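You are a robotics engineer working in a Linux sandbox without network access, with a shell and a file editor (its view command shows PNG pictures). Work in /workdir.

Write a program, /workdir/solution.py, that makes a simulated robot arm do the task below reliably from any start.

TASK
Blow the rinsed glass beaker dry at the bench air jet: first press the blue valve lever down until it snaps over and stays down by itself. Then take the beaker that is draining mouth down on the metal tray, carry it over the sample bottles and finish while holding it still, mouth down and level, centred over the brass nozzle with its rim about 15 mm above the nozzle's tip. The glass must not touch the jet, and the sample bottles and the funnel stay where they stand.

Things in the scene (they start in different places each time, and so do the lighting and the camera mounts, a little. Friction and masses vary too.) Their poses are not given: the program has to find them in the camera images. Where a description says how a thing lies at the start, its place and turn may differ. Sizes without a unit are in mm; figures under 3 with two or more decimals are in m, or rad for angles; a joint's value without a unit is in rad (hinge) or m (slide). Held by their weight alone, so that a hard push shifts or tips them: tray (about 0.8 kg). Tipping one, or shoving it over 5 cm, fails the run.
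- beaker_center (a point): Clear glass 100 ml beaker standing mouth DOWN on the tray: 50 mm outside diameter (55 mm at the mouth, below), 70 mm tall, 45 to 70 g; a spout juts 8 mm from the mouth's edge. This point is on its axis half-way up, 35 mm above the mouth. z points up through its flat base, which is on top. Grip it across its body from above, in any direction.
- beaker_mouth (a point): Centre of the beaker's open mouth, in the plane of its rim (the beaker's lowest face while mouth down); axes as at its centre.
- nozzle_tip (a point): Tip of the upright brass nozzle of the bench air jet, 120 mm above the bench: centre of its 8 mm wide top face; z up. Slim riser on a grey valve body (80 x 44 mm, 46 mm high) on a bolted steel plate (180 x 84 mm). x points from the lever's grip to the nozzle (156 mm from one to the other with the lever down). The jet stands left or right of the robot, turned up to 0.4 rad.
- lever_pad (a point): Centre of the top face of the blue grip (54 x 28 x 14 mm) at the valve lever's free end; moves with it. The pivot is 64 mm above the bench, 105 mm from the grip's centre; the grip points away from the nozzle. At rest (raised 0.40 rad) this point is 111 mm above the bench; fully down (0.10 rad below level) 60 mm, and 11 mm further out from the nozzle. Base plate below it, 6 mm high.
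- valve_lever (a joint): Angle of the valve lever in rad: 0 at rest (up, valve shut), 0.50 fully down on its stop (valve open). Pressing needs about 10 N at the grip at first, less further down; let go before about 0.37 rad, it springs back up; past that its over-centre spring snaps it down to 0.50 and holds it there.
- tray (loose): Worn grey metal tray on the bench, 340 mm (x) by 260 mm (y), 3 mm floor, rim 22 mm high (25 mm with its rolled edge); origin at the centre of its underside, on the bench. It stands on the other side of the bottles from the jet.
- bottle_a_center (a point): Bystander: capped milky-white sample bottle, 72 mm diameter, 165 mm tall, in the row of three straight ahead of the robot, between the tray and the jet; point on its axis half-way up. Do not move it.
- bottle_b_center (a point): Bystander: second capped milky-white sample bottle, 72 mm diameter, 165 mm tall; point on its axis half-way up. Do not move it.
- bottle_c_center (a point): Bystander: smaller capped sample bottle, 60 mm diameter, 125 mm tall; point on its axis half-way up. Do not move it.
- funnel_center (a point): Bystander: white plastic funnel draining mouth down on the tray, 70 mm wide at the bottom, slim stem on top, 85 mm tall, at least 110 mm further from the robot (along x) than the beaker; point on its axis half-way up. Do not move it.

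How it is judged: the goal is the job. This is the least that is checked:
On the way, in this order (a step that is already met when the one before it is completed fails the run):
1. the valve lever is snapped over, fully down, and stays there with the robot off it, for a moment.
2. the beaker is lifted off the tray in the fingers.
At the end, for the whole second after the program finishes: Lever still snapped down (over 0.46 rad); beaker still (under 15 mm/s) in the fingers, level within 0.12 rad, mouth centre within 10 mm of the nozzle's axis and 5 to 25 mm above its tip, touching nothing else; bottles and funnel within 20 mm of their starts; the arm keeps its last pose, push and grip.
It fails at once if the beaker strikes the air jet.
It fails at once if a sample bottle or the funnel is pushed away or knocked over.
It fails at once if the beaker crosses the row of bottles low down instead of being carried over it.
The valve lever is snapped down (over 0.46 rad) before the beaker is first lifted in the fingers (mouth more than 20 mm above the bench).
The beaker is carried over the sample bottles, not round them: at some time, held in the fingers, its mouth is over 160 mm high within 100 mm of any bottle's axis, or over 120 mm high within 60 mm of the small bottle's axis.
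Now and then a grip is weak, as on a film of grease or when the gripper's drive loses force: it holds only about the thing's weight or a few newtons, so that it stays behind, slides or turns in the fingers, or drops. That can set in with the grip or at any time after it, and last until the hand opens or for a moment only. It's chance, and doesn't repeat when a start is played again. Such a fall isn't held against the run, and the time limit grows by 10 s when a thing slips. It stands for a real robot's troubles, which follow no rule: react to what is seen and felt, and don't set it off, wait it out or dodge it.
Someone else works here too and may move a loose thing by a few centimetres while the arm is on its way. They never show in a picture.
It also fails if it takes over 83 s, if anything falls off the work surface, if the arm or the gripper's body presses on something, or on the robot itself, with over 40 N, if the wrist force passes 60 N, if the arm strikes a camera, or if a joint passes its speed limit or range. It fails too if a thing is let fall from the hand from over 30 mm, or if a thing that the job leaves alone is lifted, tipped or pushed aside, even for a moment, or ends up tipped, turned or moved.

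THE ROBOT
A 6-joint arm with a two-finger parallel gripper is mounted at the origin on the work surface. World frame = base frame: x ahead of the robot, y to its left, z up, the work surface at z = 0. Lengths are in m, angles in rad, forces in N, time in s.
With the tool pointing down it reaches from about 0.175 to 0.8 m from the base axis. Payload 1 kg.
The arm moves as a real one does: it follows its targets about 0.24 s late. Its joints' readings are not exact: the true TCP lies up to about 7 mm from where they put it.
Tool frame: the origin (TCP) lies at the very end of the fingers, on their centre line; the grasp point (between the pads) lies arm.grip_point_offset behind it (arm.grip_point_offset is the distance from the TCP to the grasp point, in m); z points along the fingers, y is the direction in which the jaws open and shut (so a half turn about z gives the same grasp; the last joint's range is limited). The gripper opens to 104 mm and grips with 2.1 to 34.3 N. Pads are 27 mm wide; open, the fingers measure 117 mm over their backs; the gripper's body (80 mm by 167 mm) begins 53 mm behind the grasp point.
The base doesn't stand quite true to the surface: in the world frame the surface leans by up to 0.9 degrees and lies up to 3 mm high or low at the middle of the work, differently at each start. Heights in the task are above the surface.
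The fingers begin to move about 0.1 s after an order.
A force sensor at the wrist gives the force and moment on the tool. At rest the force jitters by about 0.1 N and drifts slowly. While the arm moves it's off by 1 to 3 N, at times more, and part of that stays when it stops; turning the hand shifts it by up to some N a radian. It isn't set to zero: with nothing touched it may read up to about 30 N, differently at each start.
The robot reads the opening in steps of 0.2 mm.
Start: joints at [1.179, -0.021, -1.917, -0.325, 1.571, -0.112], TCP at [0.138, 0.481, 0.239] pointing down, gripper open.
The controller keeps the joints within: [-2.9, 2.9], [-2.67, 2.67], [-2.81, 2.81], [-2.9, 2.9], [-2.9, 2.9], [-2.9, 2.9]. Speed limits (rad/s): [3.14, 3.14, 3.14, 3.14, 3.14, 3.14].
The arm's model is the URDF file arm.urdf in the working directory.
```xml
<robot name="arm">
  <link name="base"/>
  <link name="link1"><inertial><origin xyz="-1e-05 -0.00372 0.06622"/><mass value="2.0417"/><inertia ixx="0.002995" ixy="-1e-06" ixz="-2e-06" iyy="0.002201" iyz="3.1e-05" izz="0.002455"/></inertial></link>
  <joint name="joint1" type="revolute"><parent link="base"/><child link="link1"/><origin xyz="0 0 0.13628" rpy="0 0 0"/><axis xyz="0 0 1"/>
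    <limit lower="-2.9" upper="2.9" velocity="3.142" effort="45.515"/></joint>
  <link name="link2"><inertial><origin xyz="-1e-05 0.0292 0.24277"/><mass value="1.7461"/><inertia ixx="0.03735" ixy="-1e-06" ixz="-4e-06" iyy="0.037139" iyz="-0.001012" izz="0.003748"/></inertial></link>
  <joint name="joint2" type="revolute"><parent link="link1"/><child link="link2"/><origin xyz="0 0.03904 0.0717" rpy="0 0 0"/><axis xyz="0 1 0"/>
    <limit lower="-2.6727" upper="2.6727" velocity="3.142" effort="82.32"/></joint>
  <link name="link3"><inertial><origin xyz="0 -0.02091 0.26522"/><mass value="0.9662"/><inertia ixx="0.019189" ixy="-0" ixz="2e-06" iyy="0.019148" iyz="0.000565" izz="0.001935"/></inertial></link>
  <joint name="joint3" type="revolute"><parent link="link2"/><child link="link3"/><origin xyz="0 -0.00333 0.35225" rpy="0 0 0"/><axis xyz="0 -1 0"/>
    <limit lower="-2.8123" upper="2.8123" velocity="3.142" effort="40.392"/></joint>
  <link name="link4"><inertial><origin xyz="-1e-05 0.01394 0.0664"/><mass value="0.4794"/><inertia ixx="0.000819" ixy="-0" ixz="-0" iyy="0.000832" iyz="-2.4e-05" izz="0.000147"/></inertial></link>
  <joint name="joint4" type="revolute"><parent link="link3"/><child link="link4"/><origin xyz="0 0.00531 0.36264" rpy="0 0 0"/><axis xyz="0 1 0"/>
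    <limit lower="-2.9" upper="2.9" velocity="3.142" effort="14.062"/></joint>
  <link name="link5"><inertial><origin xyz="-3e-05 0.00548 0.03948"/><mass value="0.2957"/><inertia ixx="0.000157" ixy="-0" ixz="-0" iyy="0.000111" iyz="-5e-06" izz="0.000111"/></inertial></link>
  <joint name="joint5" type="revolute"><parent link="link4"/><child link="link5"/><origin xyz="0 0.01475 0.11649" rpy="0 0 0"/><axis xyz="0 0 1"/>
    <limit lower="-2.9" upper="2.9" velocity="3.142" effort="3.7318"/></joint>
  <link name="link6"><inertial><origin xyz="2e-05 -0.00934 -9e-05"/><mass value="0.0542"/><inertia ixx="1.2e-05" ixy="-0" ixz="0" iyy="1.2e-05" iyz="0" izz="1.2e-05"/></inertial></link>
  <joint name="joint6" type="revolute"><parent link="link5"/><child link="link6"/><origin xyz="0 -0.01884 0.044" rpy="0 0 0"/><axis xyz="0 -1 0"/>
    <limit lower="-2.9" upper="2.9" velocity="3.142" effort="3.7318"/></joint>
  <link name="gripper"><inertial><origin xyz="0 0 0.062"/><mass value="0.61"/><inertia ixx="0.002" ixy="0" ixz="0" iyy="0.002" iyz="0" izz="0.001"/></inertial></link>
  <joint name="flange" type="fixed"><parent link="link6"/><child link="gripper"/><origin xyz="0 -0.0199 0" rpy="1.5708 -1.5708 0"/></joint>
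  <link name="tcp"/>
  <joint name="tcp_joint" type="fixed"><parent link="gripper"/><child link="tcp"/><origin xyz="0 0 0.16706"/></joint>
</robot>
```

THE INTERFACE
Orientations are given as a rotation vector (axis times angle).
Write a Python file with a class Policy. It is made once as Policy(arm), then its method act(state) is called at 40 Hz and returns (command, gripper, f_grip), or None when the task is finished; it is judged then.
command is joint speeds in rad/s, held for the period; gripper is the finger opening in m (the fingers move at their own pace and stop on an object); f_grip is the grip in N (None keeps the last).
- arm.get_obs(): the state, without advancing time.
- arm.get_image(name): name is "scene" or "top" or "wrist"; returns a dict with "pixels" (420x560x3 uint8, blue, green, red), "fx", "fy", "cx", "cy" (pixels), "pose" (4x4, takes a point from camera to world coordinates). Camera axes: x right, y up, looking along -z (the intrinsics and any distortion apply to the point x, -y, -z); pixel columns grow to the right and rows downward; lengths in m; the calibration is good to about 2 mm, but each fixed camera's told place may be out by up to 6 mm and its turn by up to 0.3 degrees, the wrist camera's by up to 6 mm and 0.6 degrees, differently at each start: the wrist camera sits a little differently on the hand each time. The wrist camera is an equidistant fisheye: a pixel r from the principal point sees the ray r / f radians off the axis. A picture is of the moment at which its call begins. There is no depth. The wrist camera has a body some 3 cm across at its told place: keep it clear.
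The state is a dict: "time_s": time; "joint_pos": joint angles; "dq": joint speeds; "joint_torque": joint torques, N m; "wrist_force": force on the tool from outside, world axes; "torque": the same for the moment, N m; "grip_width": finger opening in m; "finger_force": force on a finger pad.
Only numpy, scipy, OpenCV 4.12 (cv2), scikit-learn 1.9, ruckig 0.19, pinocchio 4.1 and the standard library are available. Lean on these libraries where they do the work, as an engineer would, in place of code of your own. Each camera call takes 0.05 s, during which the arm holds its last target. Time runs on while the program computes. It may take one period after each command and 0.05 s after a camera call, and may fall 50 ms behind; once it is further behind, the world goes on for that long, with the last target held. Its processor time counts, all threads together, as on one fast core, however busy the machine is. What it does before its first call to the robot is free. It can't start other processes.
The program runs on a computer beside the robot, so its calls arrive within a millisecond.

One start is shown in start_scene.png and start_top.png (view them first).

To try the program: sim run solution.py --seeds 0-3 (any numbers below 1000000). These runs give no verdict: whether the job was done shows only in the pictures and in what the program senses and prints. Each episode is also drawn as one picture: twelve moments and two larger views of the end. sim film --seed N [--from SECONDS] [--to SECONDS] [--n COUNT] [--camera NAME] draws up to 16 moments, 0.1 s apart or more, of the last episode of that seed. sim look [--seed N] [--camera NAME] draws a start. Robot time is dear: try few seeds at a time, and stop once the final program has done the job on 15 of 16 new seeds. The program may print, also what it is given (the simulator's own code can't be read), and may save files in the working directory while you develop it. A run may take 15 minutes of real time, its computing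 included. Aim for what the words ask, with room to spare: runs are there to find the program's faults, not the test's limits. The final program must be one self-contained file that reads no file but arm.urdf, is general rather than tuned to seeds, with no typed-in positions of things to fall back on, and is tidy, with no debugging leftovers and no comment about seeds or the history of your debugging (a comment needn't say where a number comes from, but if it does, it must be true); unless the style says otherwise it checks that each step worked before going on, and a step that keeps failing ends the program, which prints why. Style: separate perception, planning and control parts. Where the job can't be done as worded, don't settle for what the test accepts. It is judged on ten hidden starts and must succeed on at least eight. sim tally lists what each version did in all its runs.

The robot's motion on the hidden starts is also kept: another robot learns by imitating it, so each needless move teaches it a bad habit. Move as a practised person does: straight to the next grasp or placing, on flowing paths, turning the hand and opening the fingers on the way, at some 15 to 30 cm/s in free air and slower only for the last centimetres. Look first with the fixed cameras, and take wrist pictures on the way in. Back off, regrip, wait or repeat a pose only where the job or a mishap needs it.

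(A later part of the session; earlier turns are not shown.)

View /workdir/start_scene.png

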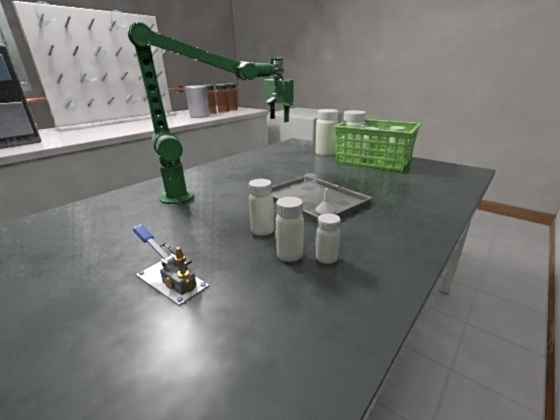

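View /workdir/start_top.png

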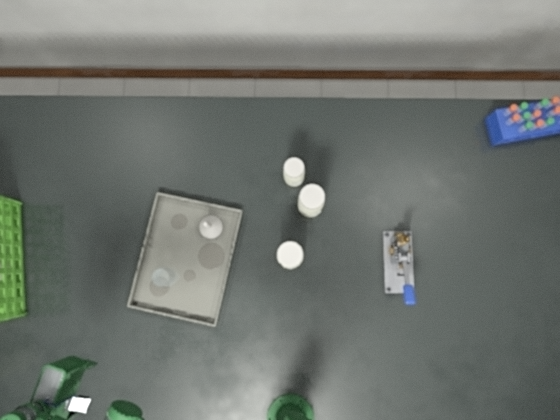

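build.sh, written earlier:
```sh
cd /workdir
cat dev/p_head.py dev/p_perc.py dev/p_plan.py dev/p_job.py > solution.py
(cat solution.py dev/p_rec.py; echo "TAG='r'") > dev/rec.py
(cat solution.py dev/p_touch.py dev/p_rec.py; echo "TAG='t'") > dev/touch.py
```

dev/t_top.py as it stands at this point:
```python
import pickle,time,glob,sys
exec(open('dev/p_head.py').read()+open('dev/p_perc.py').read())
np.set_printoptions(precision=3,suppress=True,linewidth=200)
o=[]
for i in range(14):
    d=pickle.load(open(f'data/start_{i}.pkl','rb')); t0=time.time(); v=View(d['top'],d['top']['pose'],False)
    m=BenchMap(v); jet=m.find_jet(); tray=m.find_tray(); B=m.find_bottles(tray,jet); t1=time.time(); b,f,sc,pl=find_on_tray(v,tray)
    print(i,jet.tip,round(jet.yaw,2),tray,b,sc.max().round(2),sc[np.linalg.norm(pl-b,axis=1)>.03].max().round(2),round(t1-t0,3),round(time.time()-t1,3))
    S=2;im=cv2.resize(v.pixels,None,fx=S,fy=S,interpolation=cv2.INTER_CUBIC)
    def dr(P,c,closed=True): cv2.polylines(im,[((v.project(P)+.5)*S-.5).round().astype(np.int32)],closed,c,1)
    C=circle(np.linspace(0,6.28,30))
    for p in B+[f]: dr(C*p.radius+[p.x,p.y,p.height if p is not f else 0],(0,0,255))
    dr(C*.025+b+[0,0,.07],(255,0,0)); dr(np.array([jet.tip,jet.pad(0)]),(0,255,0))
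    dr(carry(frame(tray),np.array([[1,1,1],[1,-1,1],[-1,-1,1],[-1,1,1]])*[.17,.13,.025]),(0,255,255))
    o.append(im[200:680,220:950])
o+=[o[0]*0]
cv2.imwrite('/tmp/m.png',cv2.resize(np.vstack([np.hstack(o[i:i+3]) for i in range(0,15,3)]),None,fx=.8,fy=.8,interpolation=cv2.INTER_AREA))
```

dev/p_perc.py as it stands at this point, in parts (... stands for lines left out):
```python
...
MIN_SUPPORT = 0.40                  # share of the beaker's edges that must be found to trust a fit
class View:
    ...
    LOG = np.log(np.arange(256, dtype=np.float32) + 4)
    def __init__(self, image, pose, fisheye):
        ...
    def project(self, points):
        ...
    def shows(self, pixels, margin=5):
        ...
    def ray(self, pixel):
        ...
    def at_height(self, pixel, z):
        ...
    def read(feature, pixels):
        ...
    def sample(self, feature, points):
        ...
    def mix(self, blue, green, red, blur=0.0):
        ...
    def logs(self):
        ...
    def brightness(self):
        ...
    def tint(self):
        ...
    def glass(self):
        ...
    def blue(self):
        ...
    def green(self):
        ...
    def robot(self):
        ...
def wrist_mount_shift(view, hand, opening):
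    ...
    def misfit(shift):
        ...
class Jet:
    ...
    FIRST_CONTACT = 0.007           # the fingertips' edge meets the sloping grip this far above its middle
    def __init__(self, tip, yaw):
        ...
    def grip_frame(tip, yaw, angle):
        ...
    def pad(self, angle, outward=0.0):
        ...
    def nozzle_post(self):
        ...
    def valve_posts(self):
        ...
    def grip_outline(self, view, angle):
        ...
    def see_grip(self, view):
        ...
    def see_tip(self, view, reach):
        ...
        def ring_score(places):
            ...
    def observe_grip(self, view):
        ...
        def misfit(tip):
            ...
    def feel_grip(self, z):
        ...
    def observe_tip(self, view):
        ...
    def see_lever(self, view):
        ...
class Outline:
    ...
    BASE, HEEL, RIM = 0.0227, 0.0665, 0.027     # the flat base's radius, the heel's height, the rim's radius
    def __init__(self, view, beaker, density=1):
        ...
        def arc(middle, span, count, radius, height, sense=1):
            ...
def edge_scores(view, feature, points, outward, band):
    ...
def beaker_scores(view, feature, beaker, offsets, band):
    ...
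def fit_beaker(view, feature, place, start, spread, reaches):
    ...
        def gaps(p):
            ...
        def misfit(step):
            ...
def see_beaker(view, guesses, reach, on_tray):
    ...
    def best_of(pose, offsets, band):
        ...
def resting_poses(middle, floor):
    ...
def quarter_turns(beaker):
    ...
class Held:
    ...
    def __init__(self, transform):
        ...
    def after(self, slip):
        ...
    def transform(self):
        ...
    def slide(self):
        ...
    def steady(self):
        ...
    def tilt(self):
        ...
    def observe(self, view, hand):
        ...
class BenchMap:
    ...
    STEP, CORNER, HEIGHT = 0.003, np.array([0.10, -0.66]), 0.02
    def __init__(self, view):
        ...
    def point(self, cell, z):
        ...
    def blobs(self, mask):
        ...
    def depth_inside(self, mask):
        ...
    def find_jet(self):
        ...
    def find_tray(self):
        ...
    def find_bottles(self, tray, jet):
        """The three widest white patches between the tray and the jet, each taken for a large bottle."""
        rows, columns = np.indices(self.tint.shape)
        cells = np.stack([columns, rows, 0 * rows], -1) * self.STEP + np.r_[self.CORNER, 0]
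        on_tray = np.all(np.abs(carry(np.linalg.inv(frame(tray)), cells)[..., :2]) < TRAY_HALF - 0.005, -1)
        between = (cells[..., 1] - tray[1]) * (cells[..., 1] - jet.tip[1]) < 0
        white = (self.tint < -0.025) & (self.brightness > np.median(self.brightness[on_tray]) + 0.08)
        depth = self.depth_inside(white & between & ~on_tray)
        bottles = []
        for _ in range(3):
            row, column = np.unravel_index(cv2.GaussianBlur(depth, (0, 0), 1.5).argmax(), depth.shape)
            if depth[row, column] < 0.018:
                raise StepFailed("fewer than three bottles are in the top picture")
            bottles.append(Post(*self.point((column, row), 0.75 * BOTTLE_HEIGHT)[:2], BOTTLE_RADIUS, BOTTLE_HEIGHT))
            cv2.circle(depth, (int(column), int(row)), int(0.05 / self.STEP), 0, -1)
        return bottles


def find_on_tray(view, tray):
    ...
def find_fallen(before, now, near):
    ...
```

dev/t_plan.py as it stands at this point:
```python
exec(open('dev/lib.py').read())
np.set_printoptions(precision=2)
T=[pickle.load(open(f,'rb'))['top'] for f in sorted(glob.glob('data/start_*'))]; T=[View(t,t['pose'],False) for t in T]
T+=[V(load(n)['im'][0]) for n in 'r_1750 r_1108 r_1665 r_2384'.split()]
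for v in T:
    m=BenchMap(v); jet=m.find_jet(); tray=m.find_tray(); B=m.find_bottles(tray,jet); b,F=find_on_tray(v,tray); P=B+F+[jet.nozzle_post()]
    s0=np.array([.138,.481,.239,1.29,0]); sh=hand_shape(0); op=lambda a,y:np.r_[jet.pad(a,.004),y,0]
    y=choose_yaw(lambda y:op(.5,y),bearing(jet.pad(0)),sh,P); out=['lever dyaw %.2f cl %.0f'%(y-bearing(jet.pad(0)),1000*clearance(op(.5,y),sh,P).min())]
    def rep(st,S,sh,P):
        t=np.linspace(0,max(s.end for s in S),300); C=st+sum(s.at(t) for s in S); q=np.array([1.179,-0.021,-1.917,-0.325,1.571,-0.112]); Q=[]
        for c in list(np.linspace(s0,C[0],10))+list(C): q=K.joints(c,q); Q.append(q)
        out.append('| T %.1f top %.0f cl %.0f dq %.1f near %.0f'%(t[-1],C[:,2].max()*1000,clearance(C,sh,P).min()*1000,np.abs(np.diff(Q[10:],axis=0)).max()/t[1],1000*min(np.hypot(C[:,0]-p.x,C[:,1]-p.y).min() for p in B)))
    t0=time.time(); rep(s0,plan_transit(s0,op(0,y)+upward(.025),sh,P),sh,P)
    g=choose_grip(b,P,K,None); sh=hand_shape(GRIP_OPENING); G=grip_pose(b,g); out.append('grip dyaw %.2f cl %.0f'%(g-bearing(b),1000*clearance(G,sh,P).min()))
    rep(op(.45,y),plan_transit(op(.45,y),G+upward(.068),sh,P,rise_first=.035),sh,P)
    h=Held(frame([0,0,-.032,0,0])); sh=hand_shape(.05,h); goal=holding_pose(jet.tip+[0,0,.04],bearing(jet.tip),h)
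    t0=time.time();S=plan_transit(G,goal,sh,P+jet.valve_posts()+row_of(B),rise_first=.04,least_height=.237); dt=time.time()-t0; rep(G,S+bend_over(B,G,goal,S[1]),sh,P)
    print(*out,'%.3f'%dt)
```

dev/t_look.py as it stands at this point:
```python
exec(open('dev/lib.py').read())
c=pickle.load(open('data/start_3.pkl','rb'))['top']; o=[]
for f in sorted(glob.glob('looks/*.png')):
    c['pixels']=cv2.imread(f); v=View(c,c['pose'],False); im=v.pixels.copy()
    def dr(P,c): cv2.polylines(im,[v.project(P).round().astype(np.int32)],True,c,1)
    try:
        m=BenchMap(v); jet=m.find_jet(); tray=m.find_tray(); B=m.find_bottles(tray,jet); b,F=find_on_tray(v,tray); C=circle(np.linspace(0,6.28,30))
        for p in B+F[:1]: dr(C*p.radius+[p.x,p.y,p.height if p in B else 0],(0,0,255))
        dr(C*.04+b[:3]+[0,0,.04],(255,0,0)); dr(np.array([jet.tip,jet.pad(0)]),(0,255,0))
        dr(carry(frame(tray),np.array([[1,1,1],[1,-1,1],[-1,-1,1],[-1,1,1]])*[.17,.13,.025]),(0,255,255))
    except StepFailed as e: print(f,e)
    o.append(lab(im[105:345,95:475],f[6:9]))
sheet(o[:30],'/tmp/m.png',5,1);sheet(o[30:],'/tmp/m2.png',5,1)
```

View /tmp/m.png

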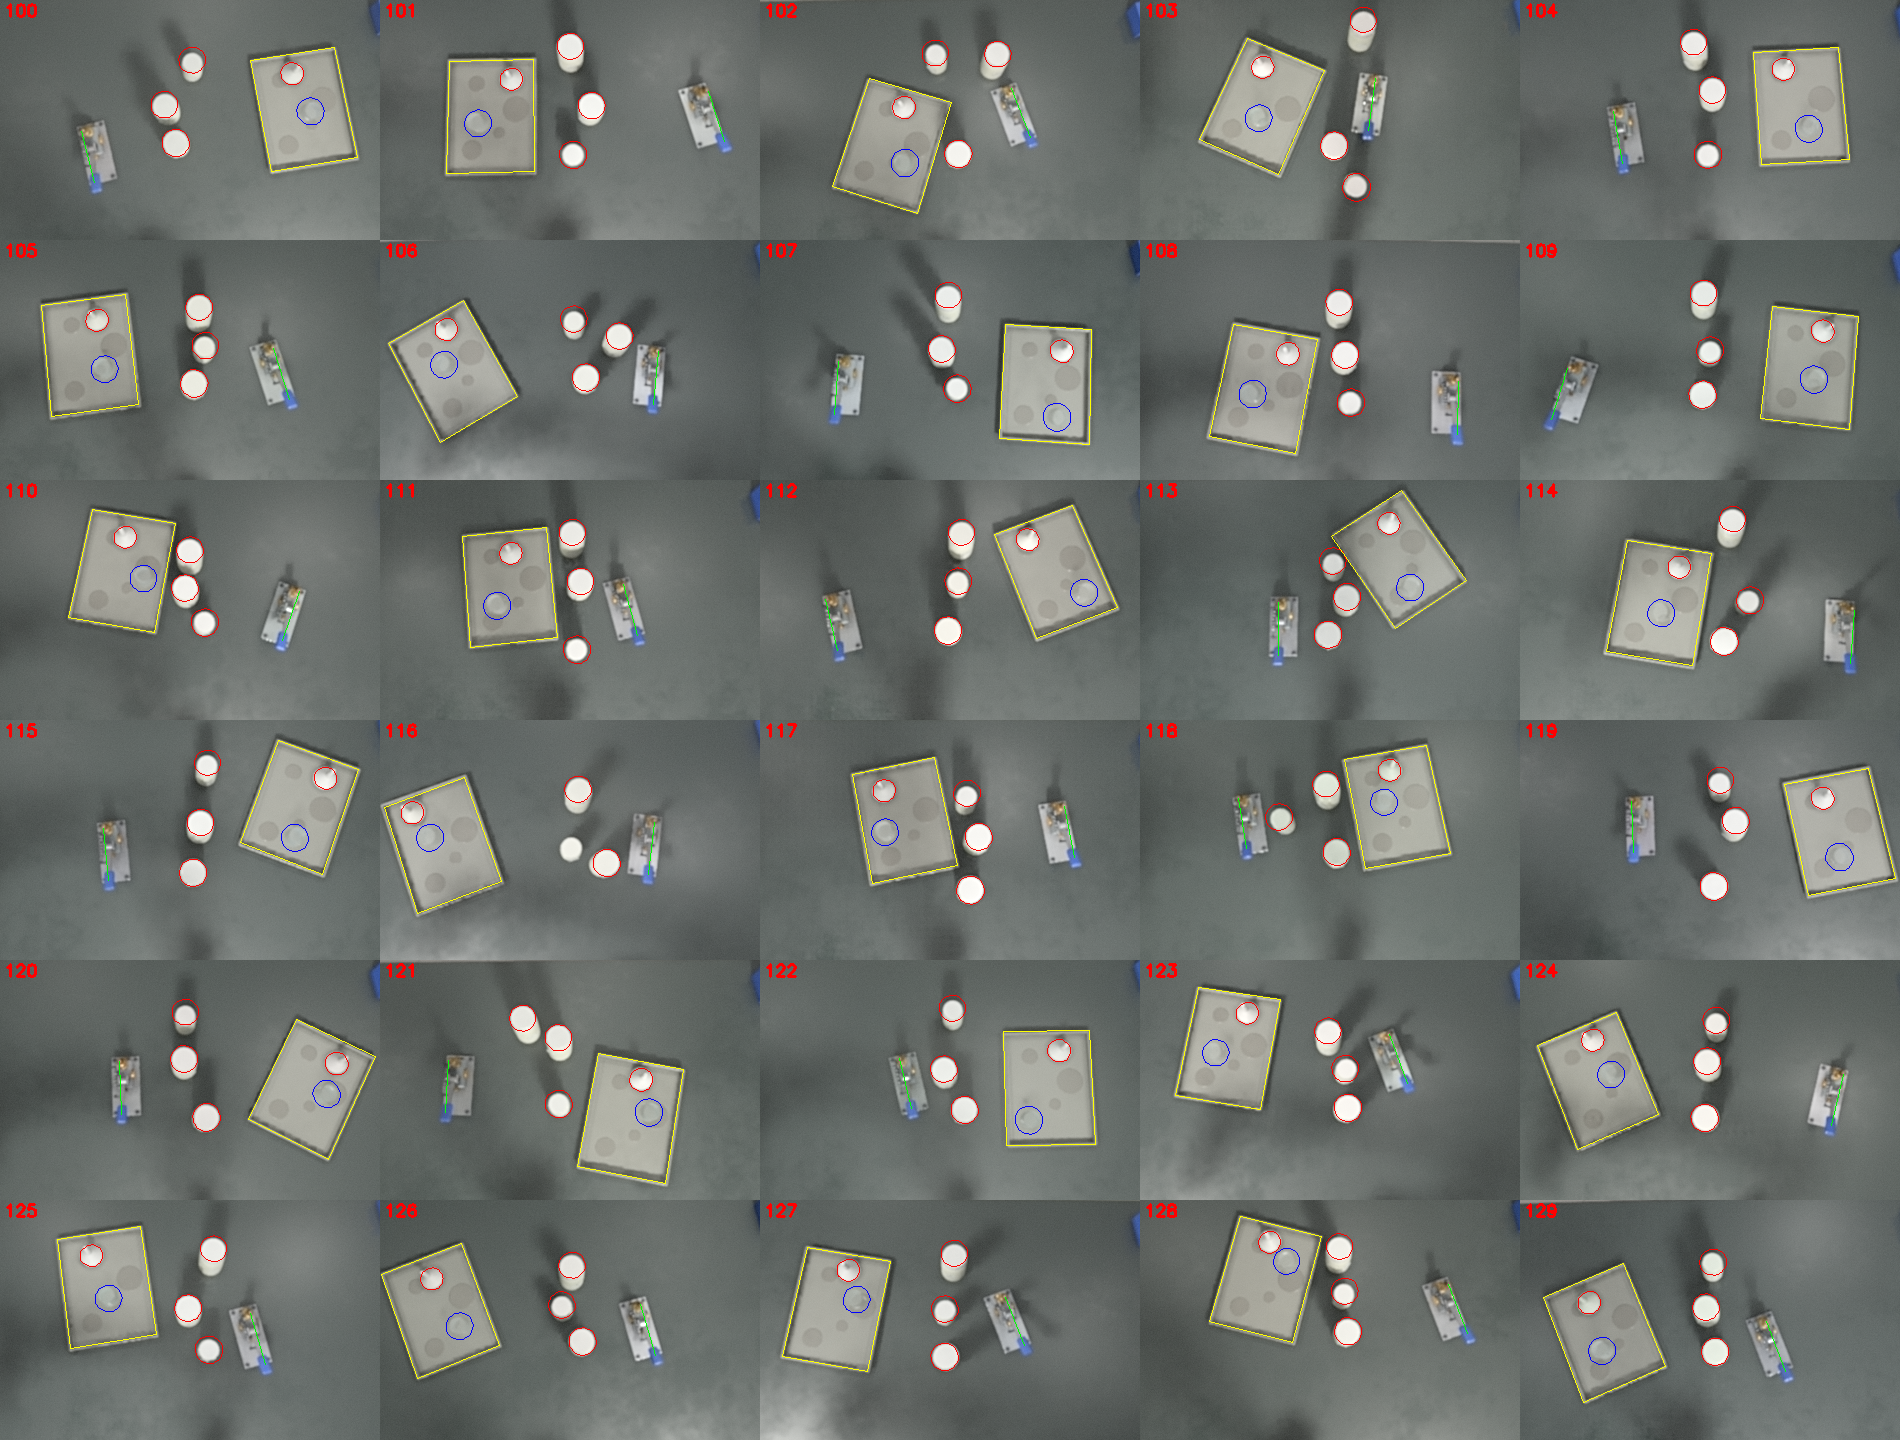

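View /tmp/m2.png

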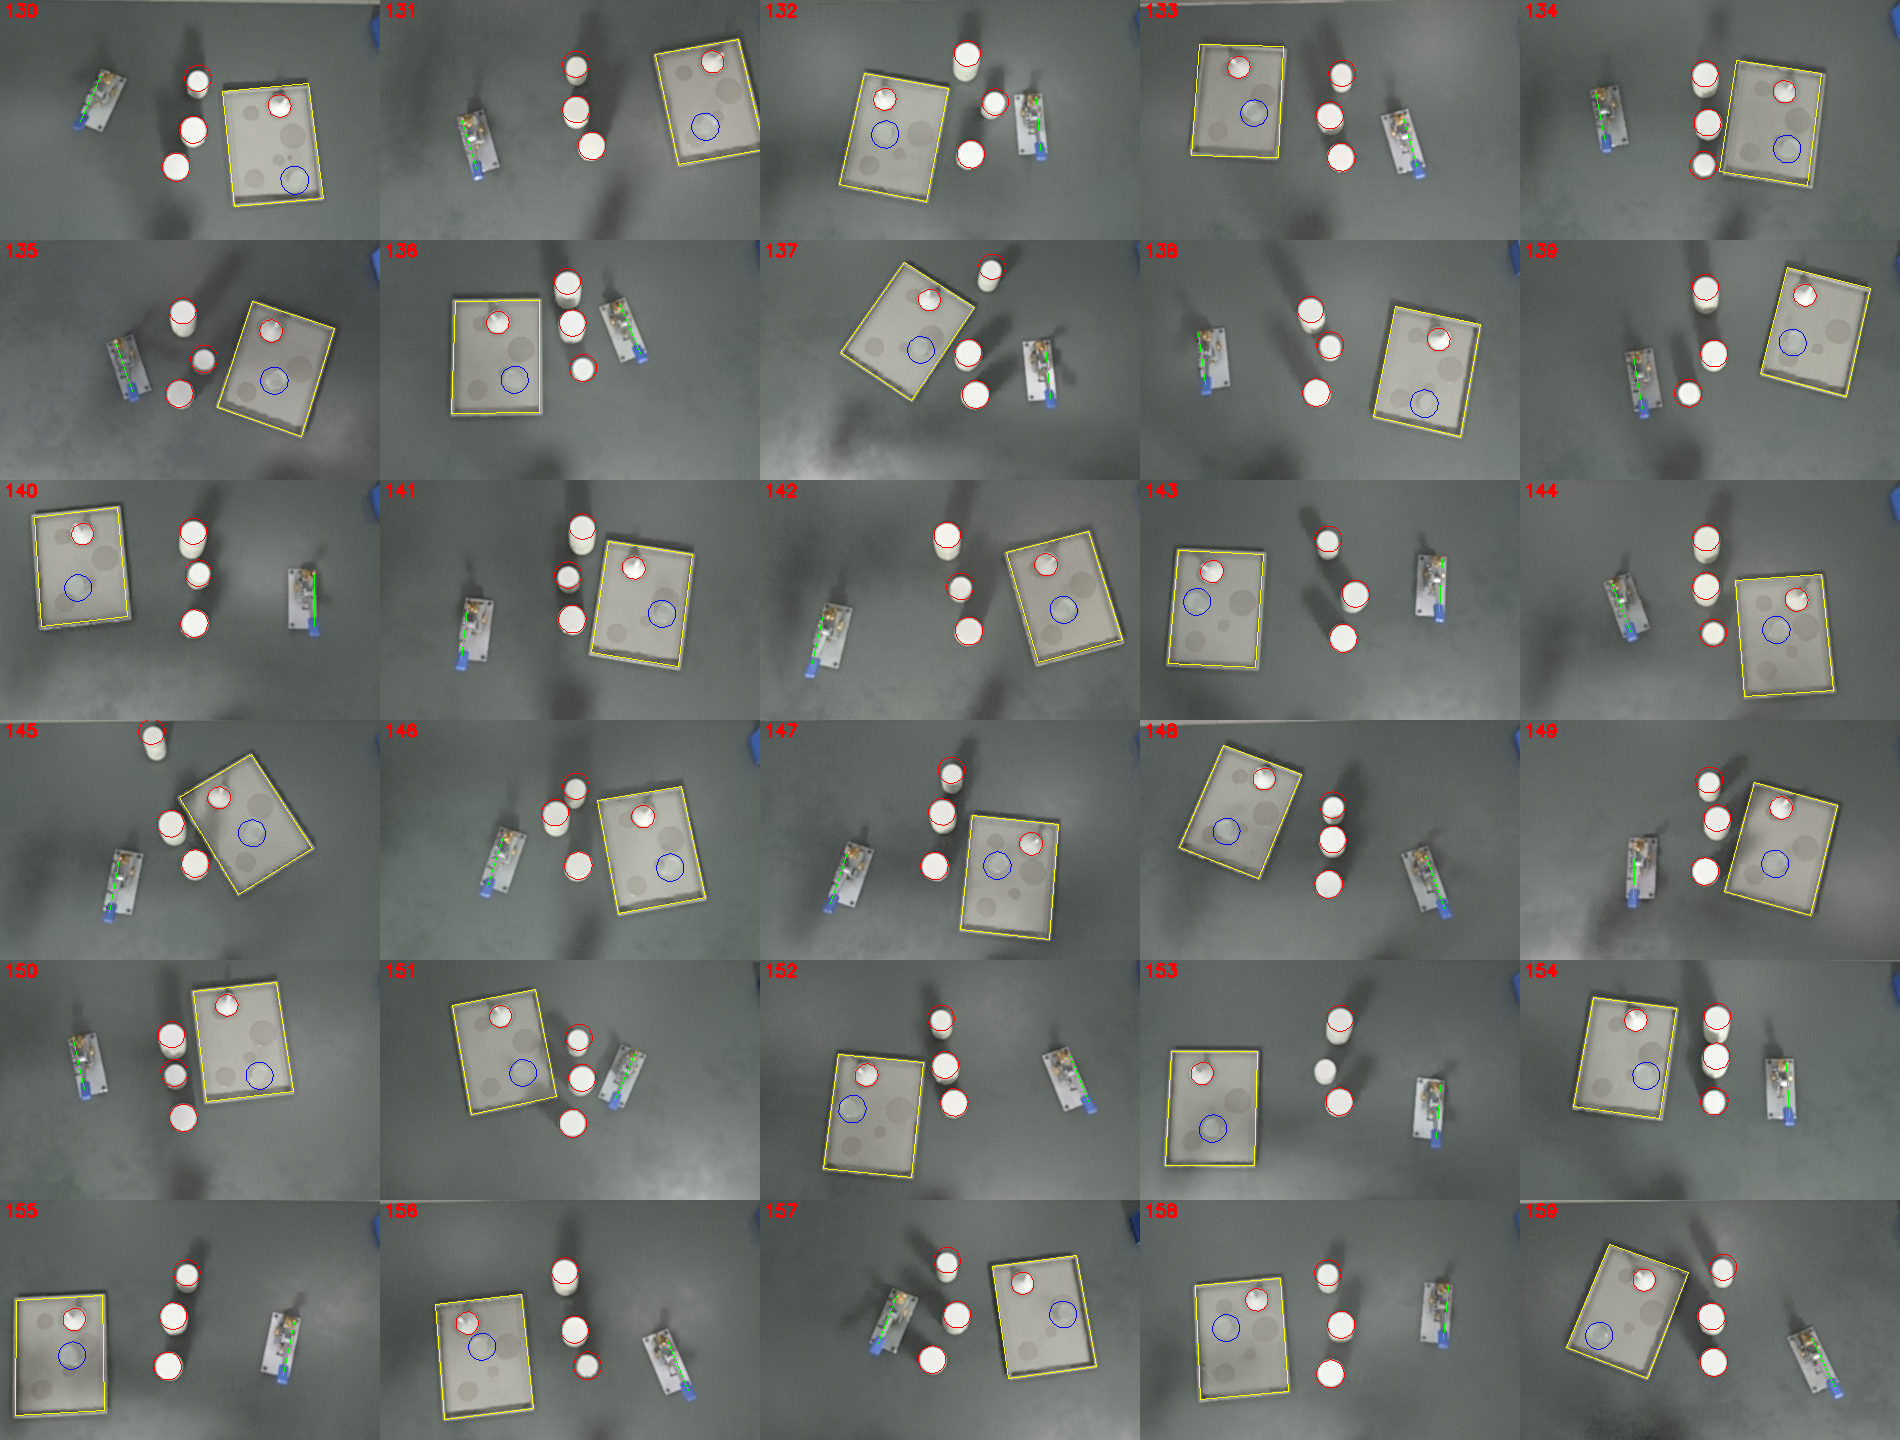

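```bash
cd /workdir; python - <<'E'
s=open('dev/p_perc.py').read()
a=s.index("        between = (cells"); b=s.index("        bottles = []")
s=s[:a]+'''        plate = np.abs(carry(np.linalg.inv(frame([*jet.tip, jet.yaw, 0])), cells)[..., :2] + [0.06, 0])
        in_row = (np.abs(cells[..., 1]) < 0.3) & (cells[..., 0] > 0.2) & ~on_tray & np.any(plate > [0.09, 0.04], -1)
        stands_out = cv2.morphologyEx(self.brightness, cv2.MORPH_TOPHAT, np.ones((41, 41), np.uint8)) > 0.35
        lighter_than_tray = self.brightness > np.median(self.brightness[on_tray]) + 0.08
        depth = self.depth_inside(in_row & stands_out & lighter_than_tray & (self.tint < -0.025))
'''+s[b:]
s=s.replace("The three widest white patches between the tray and the jet,","The three widest sharp-edged white patches ahead of the robot,")
open('dev/p_perc.py','w').write(s)
E
sh dev/build.sh; cat > dev/t_plan.py <<'E'
exec(open('dev/lib.py').read())
c=pickle.load(open('data/start_3.pkl','rb'))['top']; o=[]
for f in sorted(glob.glob('looks/*.png')):
    c['pixels']=cv2.imread(f); v=View(dict(c),c['pose'],False)
    m=BenchMap(v); jet=m.find_jet(); tray=m.find_tray(); B=m.find_bottles(tray,jet); b,F=find_on_tray(v,tray); P=B+F+[jet.nozzle_post()]
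    im=v.pixels.copy(); C=circle(np.linspace(0,6.28,30))
    for p in B: cv2.polylines(im,[v.project(C*p.radius+[p.x,p.y,p.height]).round().astype(np.int32)],True,(0,0,255),1)
    if f[6:9] in('116','153','103','132','128','156','120','118'):
        cv2.polylines(im,[v.project(C*.045+b[:3]+[0,0,.04]).round().astype(np.int32)],True,(255,0,0),1); o.append(lab(cv2.resize(im[100:340,100:440],None,fx=1.8,fy=1.8,interpolation=cv2.INTER_CUBIC),f[6:9]))
    s0=np.array([.138,.481,.239,1.29,0]); sh=hand_shape(0); op=lambda a,y:np.r_[jet.pad(a,.004),y,0]
    y=choose_yaw(lambda y:op(.5,y),bearing(jet.pad(0)),sh,P); out=[f[6:9],'By %.2f dx %.0f lever %5.2f'%(max(abs(p.y) for p in B),(F[0].x-b[0])*1000,y-bearing(jet.pad(0)))]
    def rep(st,S,sh,P):
        t=np.linspace(0,max(s.end for s in S),200); C=st+sum(s.at(t) for s in S); q=np.array([1.179,-0.021,-1.917,-0.325,1.571,-0.112]); Q=[];e=0
        for c in list(np.linspace(s0,C[0],10))+list(C): q=K.joints(c,q); Q.append(q); e=max(e,np.abs(K.hand(q)-frame(c)).max())
        near=np.min([np.hypot(C[:,0]-p.x,C[:,1]-p.y) for p in B],0)
        out.append('| T%.1f z%.0f cl%3.0f dq%.1f%s'%(t[-1],C[:,2].max()*1000,clearance(C,sh,P).min()*1000,np.abs(np.diff(Q[10:],axis=0)).max()/t[1],' IK!' if e>1e-3 else '')); return near[C[:,2]>.21].min() if C[:,2].max()>.21 else 9
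    rep(s0,plan_transit(s0,op(0,y)+upward(.025),sh,P)+[],sh,P); out.append('end%3.0f'%(1000*clearance(op(.5,y),sh,P).min()))
    g=choose_attitude(b,P,K,None); sh=hand_shape(GRIP_OPENING); G=grip_pose(b,g); out.append('grip %5.2f cl%3.0f'%(g[0]-bearing(b),1000*clearance(G,sh,P).min()))
    rep(op(.45,y),plan_transit(op(.45,y),G+upward(.068),sh,P,rise_first=.035),sh,P)
    h=Held(frame([0,0,-.032,0,0])); sh=hand_shape(.05,h); ov=lambda gap,y:holding_pose(np.r_[jet.tip+[0,0,gap],y,0],h)
    y=choose_yaw(lambda y:ov(.015,y),G[3]+bearing(jet.tip)-bearing(G),sh,B)
    S=plan_carry(G,ov(.04,y),h,P+jet.valve_posts(),B,True,.04); n=rep(G,S,sh,P)
    print(*out,'near%3.0f legs%d end%3.0f'%(n*1000,len(S)//3,1000*clearance(ov(.015,y),sh,B).min()))
sheet(o,'/tmp/m.png',3,1)
E
OMP_NUM_THREADS=1 python dev/t_plan.py
```

View /tmp/m.png

```text
100 By 0.09 dx 122 lever  0.00 | T2.1 z239 cl 82 dq0.6 end 61 grip  0.00 cl 34 | T3.8 z203 cl 33 dq0.7 | T3.9 z237 cl 34 dq0.6 near 45 legs1 end115
101 By 0.04 dx 144 lever  0.00 | T4.8 z239 cl 74 dq0.9 end 53 grip  0.00 cl 53 | T4.0 z203 cl 38 dq0.6 | T3.9 z237 cl 39 dq0.5 near  6 legs1 end205
102 By 0.11 dx 170 lever  0.00 | T4.0 z239 cl 64 dq0.8 end 64 grip  0.00 cl 35 | T2.9 z203 cl 31 dq0.6 | T3.3 z237 cl 31 dq0.7 near 67 legs1 end 31
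103 By 0.07 dx 165 lever -0.90 | T3.6 z239 cl 31 dq0.7 end 20 grip  0.00 cl 70 | T3.0 z183 cl 18 dq0.6 | T3.2 z237 cl 34 dq0.7 near 46 legs2 end 71
104 By 0.07 dx 187 lever  0.00 | T2.3 z239 cl 84 dq0.6 end 62 grip  0.00 cl 78 | T3.4 z203 cl 35 dq0.6 | T3.5 z237 cl 33 dq0.5 near 38 legs2 end154
105 By 0.02 dx 155 lever  0.00 | T4.1 z239 cl 74 dq0.8 end 59 grip  0.00 cl 70 | T3.3 z203 cl 37 dq0.6 | T3.3 z237 cl 36 dq0.5 near 22 legs1 end 66
106 By 0.11 dx 114 lever  0.00 | T3.9 z239 cl 76 dq0.8 end 61 grip  0.00 cl 43 | T3.9 z203 cl 34 dq0.7 | T3.7 z237 cl 30 dq0.6 near 41 legs1 end 44
107 By 0.04 dx 199 lever  0.00 | T2.0 z239 cl 82 dq0.5 end 65 grip  0.00 cl 78 | T3.7 z203 cl 38 dq0.8 | T3.8 z237 cl 34 dq0.7 near  5 legs1 end161
108 By 0.04 dx 127 lever  0.00 | T4.3 z239 cl 82 dq1.1 end 65 grip  0.00 cl 40 | T3.5 z203 cl 38 dq0.8 | T3.7 z237 cl 37 dq0.6 near 42 legs1 end185
109 By 0.04 dx 153 lever  0.00 | T1.8 z239 cl 82 dq0.5 end 52 grip  0.00 cl 70 | T4.2 z203 cl 38 dq0.7 | T4.0 z237 cl 37 dq0.6 near 59 legs1 end266
110 By 0.03 dx 136 lever  0.00 | T4.0 z239 cl 73 dq0.8 end 65 grip  0.35 cl 29 | T3.0 z203 cl 29 dq0.6 | T3.7 z237 cl 29 dq0.5 near 32 legs1 end148
111 By 0.02 dx 169 lever  0.00 | T3.8 z239 cl 46 dq0.8 end 45 grip  0.00 cl 68 | T3.1 z203 cl 30 dq0.7 | T3.0 z237 cl 34 dq0.5 near 19 legs1 end 45
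112 By 0.02 dx 169 lever  0.00 | T2.1 z239 cl 82 dq0.5 end 60 grip  0.00 cl107 | T4.1 z203 cl 38 dq0.6 | T4.2 z237 cl 40 dq0.6 near 30 legs1 end231
113 By 0.03 dx 208 lever  0.00 | T2.5 z239 cl 37 dq0.7 end 35 grip  0.00 cl 68 | T3.4 z203 cl 33 dq0.8 | T3.2 z237 cl 31 dq0.5 near 15 legs1 end 66
114 By 0.09 dx 147 lever  0.00 | T4.5 z239 cl 82 dq1.0 end 65 grip  0.00 cl 56 | T3.4 z203 cl 32 dq0.7 | T3.8 z237 cl 37 dq0.6 near 24 legs1 end162
115 By 0.02 dx 195 lever  0.00 | T2.4 z239 cl 82 dq0.6 end 61 grip  0.00 cl103 | T3.5 z203 cl 34 dq0.6 | T3.5 z237 cl 29 dq0.5 near 18 legs1 end141
116 By 0.08 dx 81 lever -0.95 | T3.9 z239 cl 37 dq0.8 end 33 grip  0.00 cl 56 | T4.2 z203 cl 33 dq0.6 | T3.9 z237 cl 40 dq0.6 near 63 legs1 end 83
117 By 0.06 dx 136 lever  0.00 | T4.5 z239 cl 74 dq0.8 end 63 grip  0.00 cl 57 | T3.4 z203 cl 37 dq0.5 | T3.5 z237 cl 32 dq0.5 near 60 legs1 end141
118 By 0.16 dx 111 lever  1.25 | T2.6 z239 cl 37 dq0.8 end 30 grip  0.00 cl 54 | T3.5 z203 cl 30 dq0.7 | T3.5 z237 cl 28 dq0.4 near 27 legs1 end 51
119 By 0.05 dx 185 lever  0.00 | T2.6 z239 cl 83 dq0.5 end 61 grip  0.00 cl 68 | T3.6 z153 cl 30 dq0.5 | T3.7 z237 cl 38 dq0.5 near 11 legs1 end132
120 By 0.04 dx 98 lever  0.00 | T2.5 z239 cl 83 dq0.6 end 61 grip  0.00 cl 51 | T3.7 z203 cl 34 dq0.6 | T3.7 z237 cl 38 dq0.6 near 26 legs1 end 66
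121 By 0.15 dx 100 lever  0.00 | T2.2 z239 cl 82 dq0.5 end 64 grip  0.00 cl 31 | T3.5 z203 cl 37 dq0.7 | T3.7 z237 cl 23 dq0.6 near 45 legs1 end119
122 By 0.04 dx 215 lever  0.80 | T2.8 z239 cl 37 dq0.6 end 28 grip  0.00 cl 63 | T3.1 z203 cl 27 dq0.7 | T3.3 z237 cl 29 dq0.6 near 19 legs1 end 47
123 By 0.03 dx 135 lever  0.00 | T4.1 z239 cl 56 dq0.7 end 58 grip  0.00 cl 42 | T3.7 z203 cl 31 dq0.5 | T3.3 z237 cl 33 dq0.5 near 13 legs1 end 66
124 By 0.03 dx 111 lever  0.00 | T4.3 z239 cl 74 dq0.9 end 60 grip  0.00 cl 58 | T3.8 z203 cl 38 dq0.6 | T4.0 z237 cl 39 dq0.5 near 25 legs1 end248
125 By 0.04 dx 142 lever  0.00 | T3.8 z239 cl 39 dq0.8 end 48 grip  0.00 cl 71 | T3.5 z203 cl 32 dq0.7 | T3.2 z237 cl 35 dq0.5 near 14 legs1 end 66
126 By 0.04 dx 150 lever  0.00 | T4.0 z239 cl 70 dq0.8 end 65 grip  0.00 cl 75 | T3.7 z203 cl 36 dq0.6 | T3.4 z237 cl 36 dq0.5 near 15 legs1 end 81
127 By 0.03 dx 99 lever  0.00 | T3.9 z239 cl 70 dq0.8 end 63 grip  0.00 cl 52 | T3.2 z203 cl 33 dq0.6 | T3.1 z237 cl 33 dq0.5 near 42 legs1 end 66
128 By 0.03 dx 72 lever  0.00 | T4.6 z239 cl 74 dq0.8 end 54 grip  0.00 cl 31 | T3.5 z203 cl 29 dq0.5 | T3.7 z237 cl 19 dq0.4 near 39 legs1 end166
129 By 0.03 dx 149 lever  0.00 | T3.8 z239 cl 70 dq0.9 end 60 grip  0.00 cl 70 | T3.5 z203 cl 35 dq0.7 | T3.2 z237 cl 33 dq0.6 near 60 legs1 end 66
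130 By 0.05 dx 222 lever  0.00 | T2.6 z239 cl 82 dq0.5 end 55 grip  0.00 cl103 | T3.7 z203 cl 38 dq0.7 | T3.7 z237 cl 38 dq0.6 near 19 legs1 end142
131 By 0.04 dx 208 lever  0.00 | T2.2 z239 cl 87 dq0.6 end 63 grip  0.00 cl 85 | T3.8 z203 cl 38 dq0.7 | T4.0 z237 cl 40 dq0.6 near 27 legs1 end189
132 By 0.10 dx 112 lever  0.00 | T4.1 z239 cl 57 dq0.8 end 61 grip  0.00 cl 53 | T3.2 z203 cl 33 dq0.6 | T3.1 z237 cl 38 dq0.5 near  9 legs1 end 40
133 By 0.02 dx 148 lever  0.00 | T4.0 z239 cl 70 dq0.9 end 62 grip  0.00 cl 74 | T3.3 z203 cl 32 dq0.7 | T3.2 z237 cl 32 dq0.5 near 10 legs1 end 74
134 By 0.04 dx 178 lever  0.00 | T2.4 z239 cl 84 dq0.5 end 62 grip  0.00 cl 75 | T3.2 z203 cl 35 dq0.6 | T3.8 z237 cl 36 dq0.6 near  1 legs1 end182
135 By 0.04 dx 156 lever  0.70 | T2.6 z239 cl 41 dq0.6 end 32 grip  0.00 cl 65 | T3.2 z203 cl 32 dq0.6 | T3.5 z237 cl 38 dq0.5 near  5 legs1 end 85
136 By 0.03 dx 178 lever  0.00 | T4.0 z239 cl 40 dq0.7 end 41 grip  0.00 cl 75 | T3.0 z203 cl 29 dq0.5 | T3.1 z237 cl 30 dq0.6 near 25 legs1 end 50
137 By 0.09 dx 164 lever  0.00 | T4.1 z239 cl 68 dq0.8 end 62 grip  0.55 cl 33 | T2.9 z203 cl 30 dq0.6 | T3.4 z237 cl 33 dq0.5 near 24 legs1 end 97
138 By 0.07 dx 197 lever  0.00 | T2.3 z239 cl 82 dq0.5 end 60 grip  0.00 cl 78 | T3.7 z203 cl 38 dq0.7 | T3.9 z237 cl 37 dq0.6 near 62 legs1 end192
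139 By 0.07 dx 158 lever  0.85 | T2.4 z239 cl 37 dq0.6 end 31 grip  0.00 cl 75 | T3.6 z203 cl 27 dq0.7 | T3.4 z237 cl 34 dq0.5 near 22 legs1 end 81
140 By 0.01 dx 177 lever  0.00 | T4.4 z239 cl 74 dq0.8 end 61 grip  0.00 cl 75 | T3.9 z203 cl 38 dq0.5 | T4.0 z237 cl 40 dq0.5 near  8 legs1 end194
141 By 0.02 dx 144 lever  0.00 | T2.0 z239 cl 82 dq0.5 end 63 grip  0.00 cl 54 | T3.5 z203 cl 37 dq0.7 | T3.6 z237 cl 32 dq0.5 near 29 legs1 end165
142 By 0.03 dx 142 lever  0.00 | T1.8 z239 cl 82 dq0.5 end 53 grip  0.00 cl 49 | T4.1 z203 cl 38 dq0.7 | T4.1 z237 cl 30 dq0.6 near 58 legs1 end256
143 By 0.05 dx 100 lever  0.00 | T4.3 z239 cl 74 dq0.8 end 60 grip -0.30 cl 31 | T4.0 z203 cl 32 dq0.6 | T4.1 z237 cl 23 dq0.5 near 63 legs1 end168
144 By 0.03 dx 95 lever  0.00 | T2.5 z239 cl 93 dq0.6 end 65 grip  0.00 cl 56 | T2.9 z203 cl 30 dq0.6 | T3.6 z237 cl 31 dq0.6 near 55 legs1 end138
145 By 0.13 dx 114 lever  0.00 | T2.2 z239 cl 82 dq0.6 end 63 grip  0.00 cl 40 | T3.1 z203 cl 33 dq0.8 | T3.2 z237 cl 32 dq0.5 near 57 legs1 end 66
146 By 0.06 dx 157 lever  0.00 | T2.3 z239 cl 82 dq0.6 end 60 grip  0.00 cl 56 | T3.3 z203 cl 36 dq0.7 | T3.3 z237 cl 34 dq0.5 near 46 legs1 end 56
147 By 0.06 dx 71 lever  0.00 | T1.9 z239 cl 82 dq0.5 end 52 grip  0.00 cl 41 | T3.1 z203 cl 33 dq0.7 | T3.5 z237 cl 37 dq0.6 near 20 legs1 end122
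148 By 0.02 dx 173 lever  0.00 | T4.2 z239 cl 82 dq1.0 end 52 grip  0.00 cl 71 | T3.8 z203 cl 38 dq0.7 | T3.6 z237 cl 38 dq0.6 near  8 legs1 end132
149 By 0.03 dx 175 lever  0.00 | T2.3 z239 cl 82 dq0.6 end 61 grip  0.00 cl 75 | T3.0 z203 cl 30 dq0.7 | T3.3 z237 cl 35 dq0.6 near 50 legs1 end 87
150 By 0.07 dx 225 lever  0.00 | T2.5 z239 cl 87 dq0.5 end 63 grip  0.00 cl117 | T3.2 z203 cl 34 dq0.5 | T3.7 z237 cl 36 dq0.5 near 49 legs1 end151
151 By 0.01 dx 182 lever -1.50 | T4.0 z239 cl 37 dq0.6 end 22 grip  0.00 cl 47 | T3.5 z193 cl 21 dq0.8 | T3.1 z237 cl 34 dq0.5 near 54 legs1 end 61
152 By 0.05 dx 106 lever  0.00 | T4.6 z239 cl 75 dq0.8 end 53 grip -0.15 cl 31 | T3.9 z203 cl 38 dq0.7 | T3.9 z237 cl 30 dq0.5 near 46 legs1 end225
153 By 0.03 dx 167 lever  0.00 | T4.1 z239 cl 82 dq0.9 end 61 grip  0.00 cl 75 | T3.7 z153 cl 33 dq0.7 | T3.9 z237 cl 40 dq0.7 near  5 legs1 end158
154 By 0.01 dx 179 lever  0.00 | T3.9 z239 cl 71 dq0.8 end 60 grip  0.00 cl 75 | T3.1 z203 cl 31 dq0.6 | T3.3 z237 cl 38 dq0.5 near 25 legs1 end 69
155 By 0.07 dx 111 lever  0.00 | T4.0 z239 cl 74 dq0.9 end 62 grip  0.00 cl 38 | T3.6 z203 cl 38 dq0.7 | T3.8 z237 cl 32 dq0.6 near 59 legs1 end202
156 By 0.04 dx 72 lever  0.00 | T4.2 z239 cl 75 dq1.0 end 52 grip  0.00 cl 38 | T3.6 z203 cl 38 dq0.7 | T3.5 z237 cl 28 dq0.6 near 33 legs1 end112
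157 By 0.06 dx 100 lever  0.00 | T2.6 z239 cl 37 dq0.6 end 37 grip  0.00 cl 38 | T3.7 z203 cl 34 dq0.6 | T3.2 z237 cl 35 dq0.5 near 41 legs1 end 66
158 By 0.03 dx 93 lever  0.00 | T4.3 z239 cl 74 dq0.8 end 60 grip -0.45 cl 31 | T3.7 z203 cl 38 dq0.6 | T4.0 z237 cl 30 dq0.5 near 59 legs1 end219
159 By 0.01 dx 179 lever  0.00 | T4.3 z239 cl 82 dq1.0 end 53 grip  0.00 cl 87 | T4.0 z203 cl 38 dq0.7 | T3.7 z237 cl 40 dq0.6 near 51 legs1 end153
```

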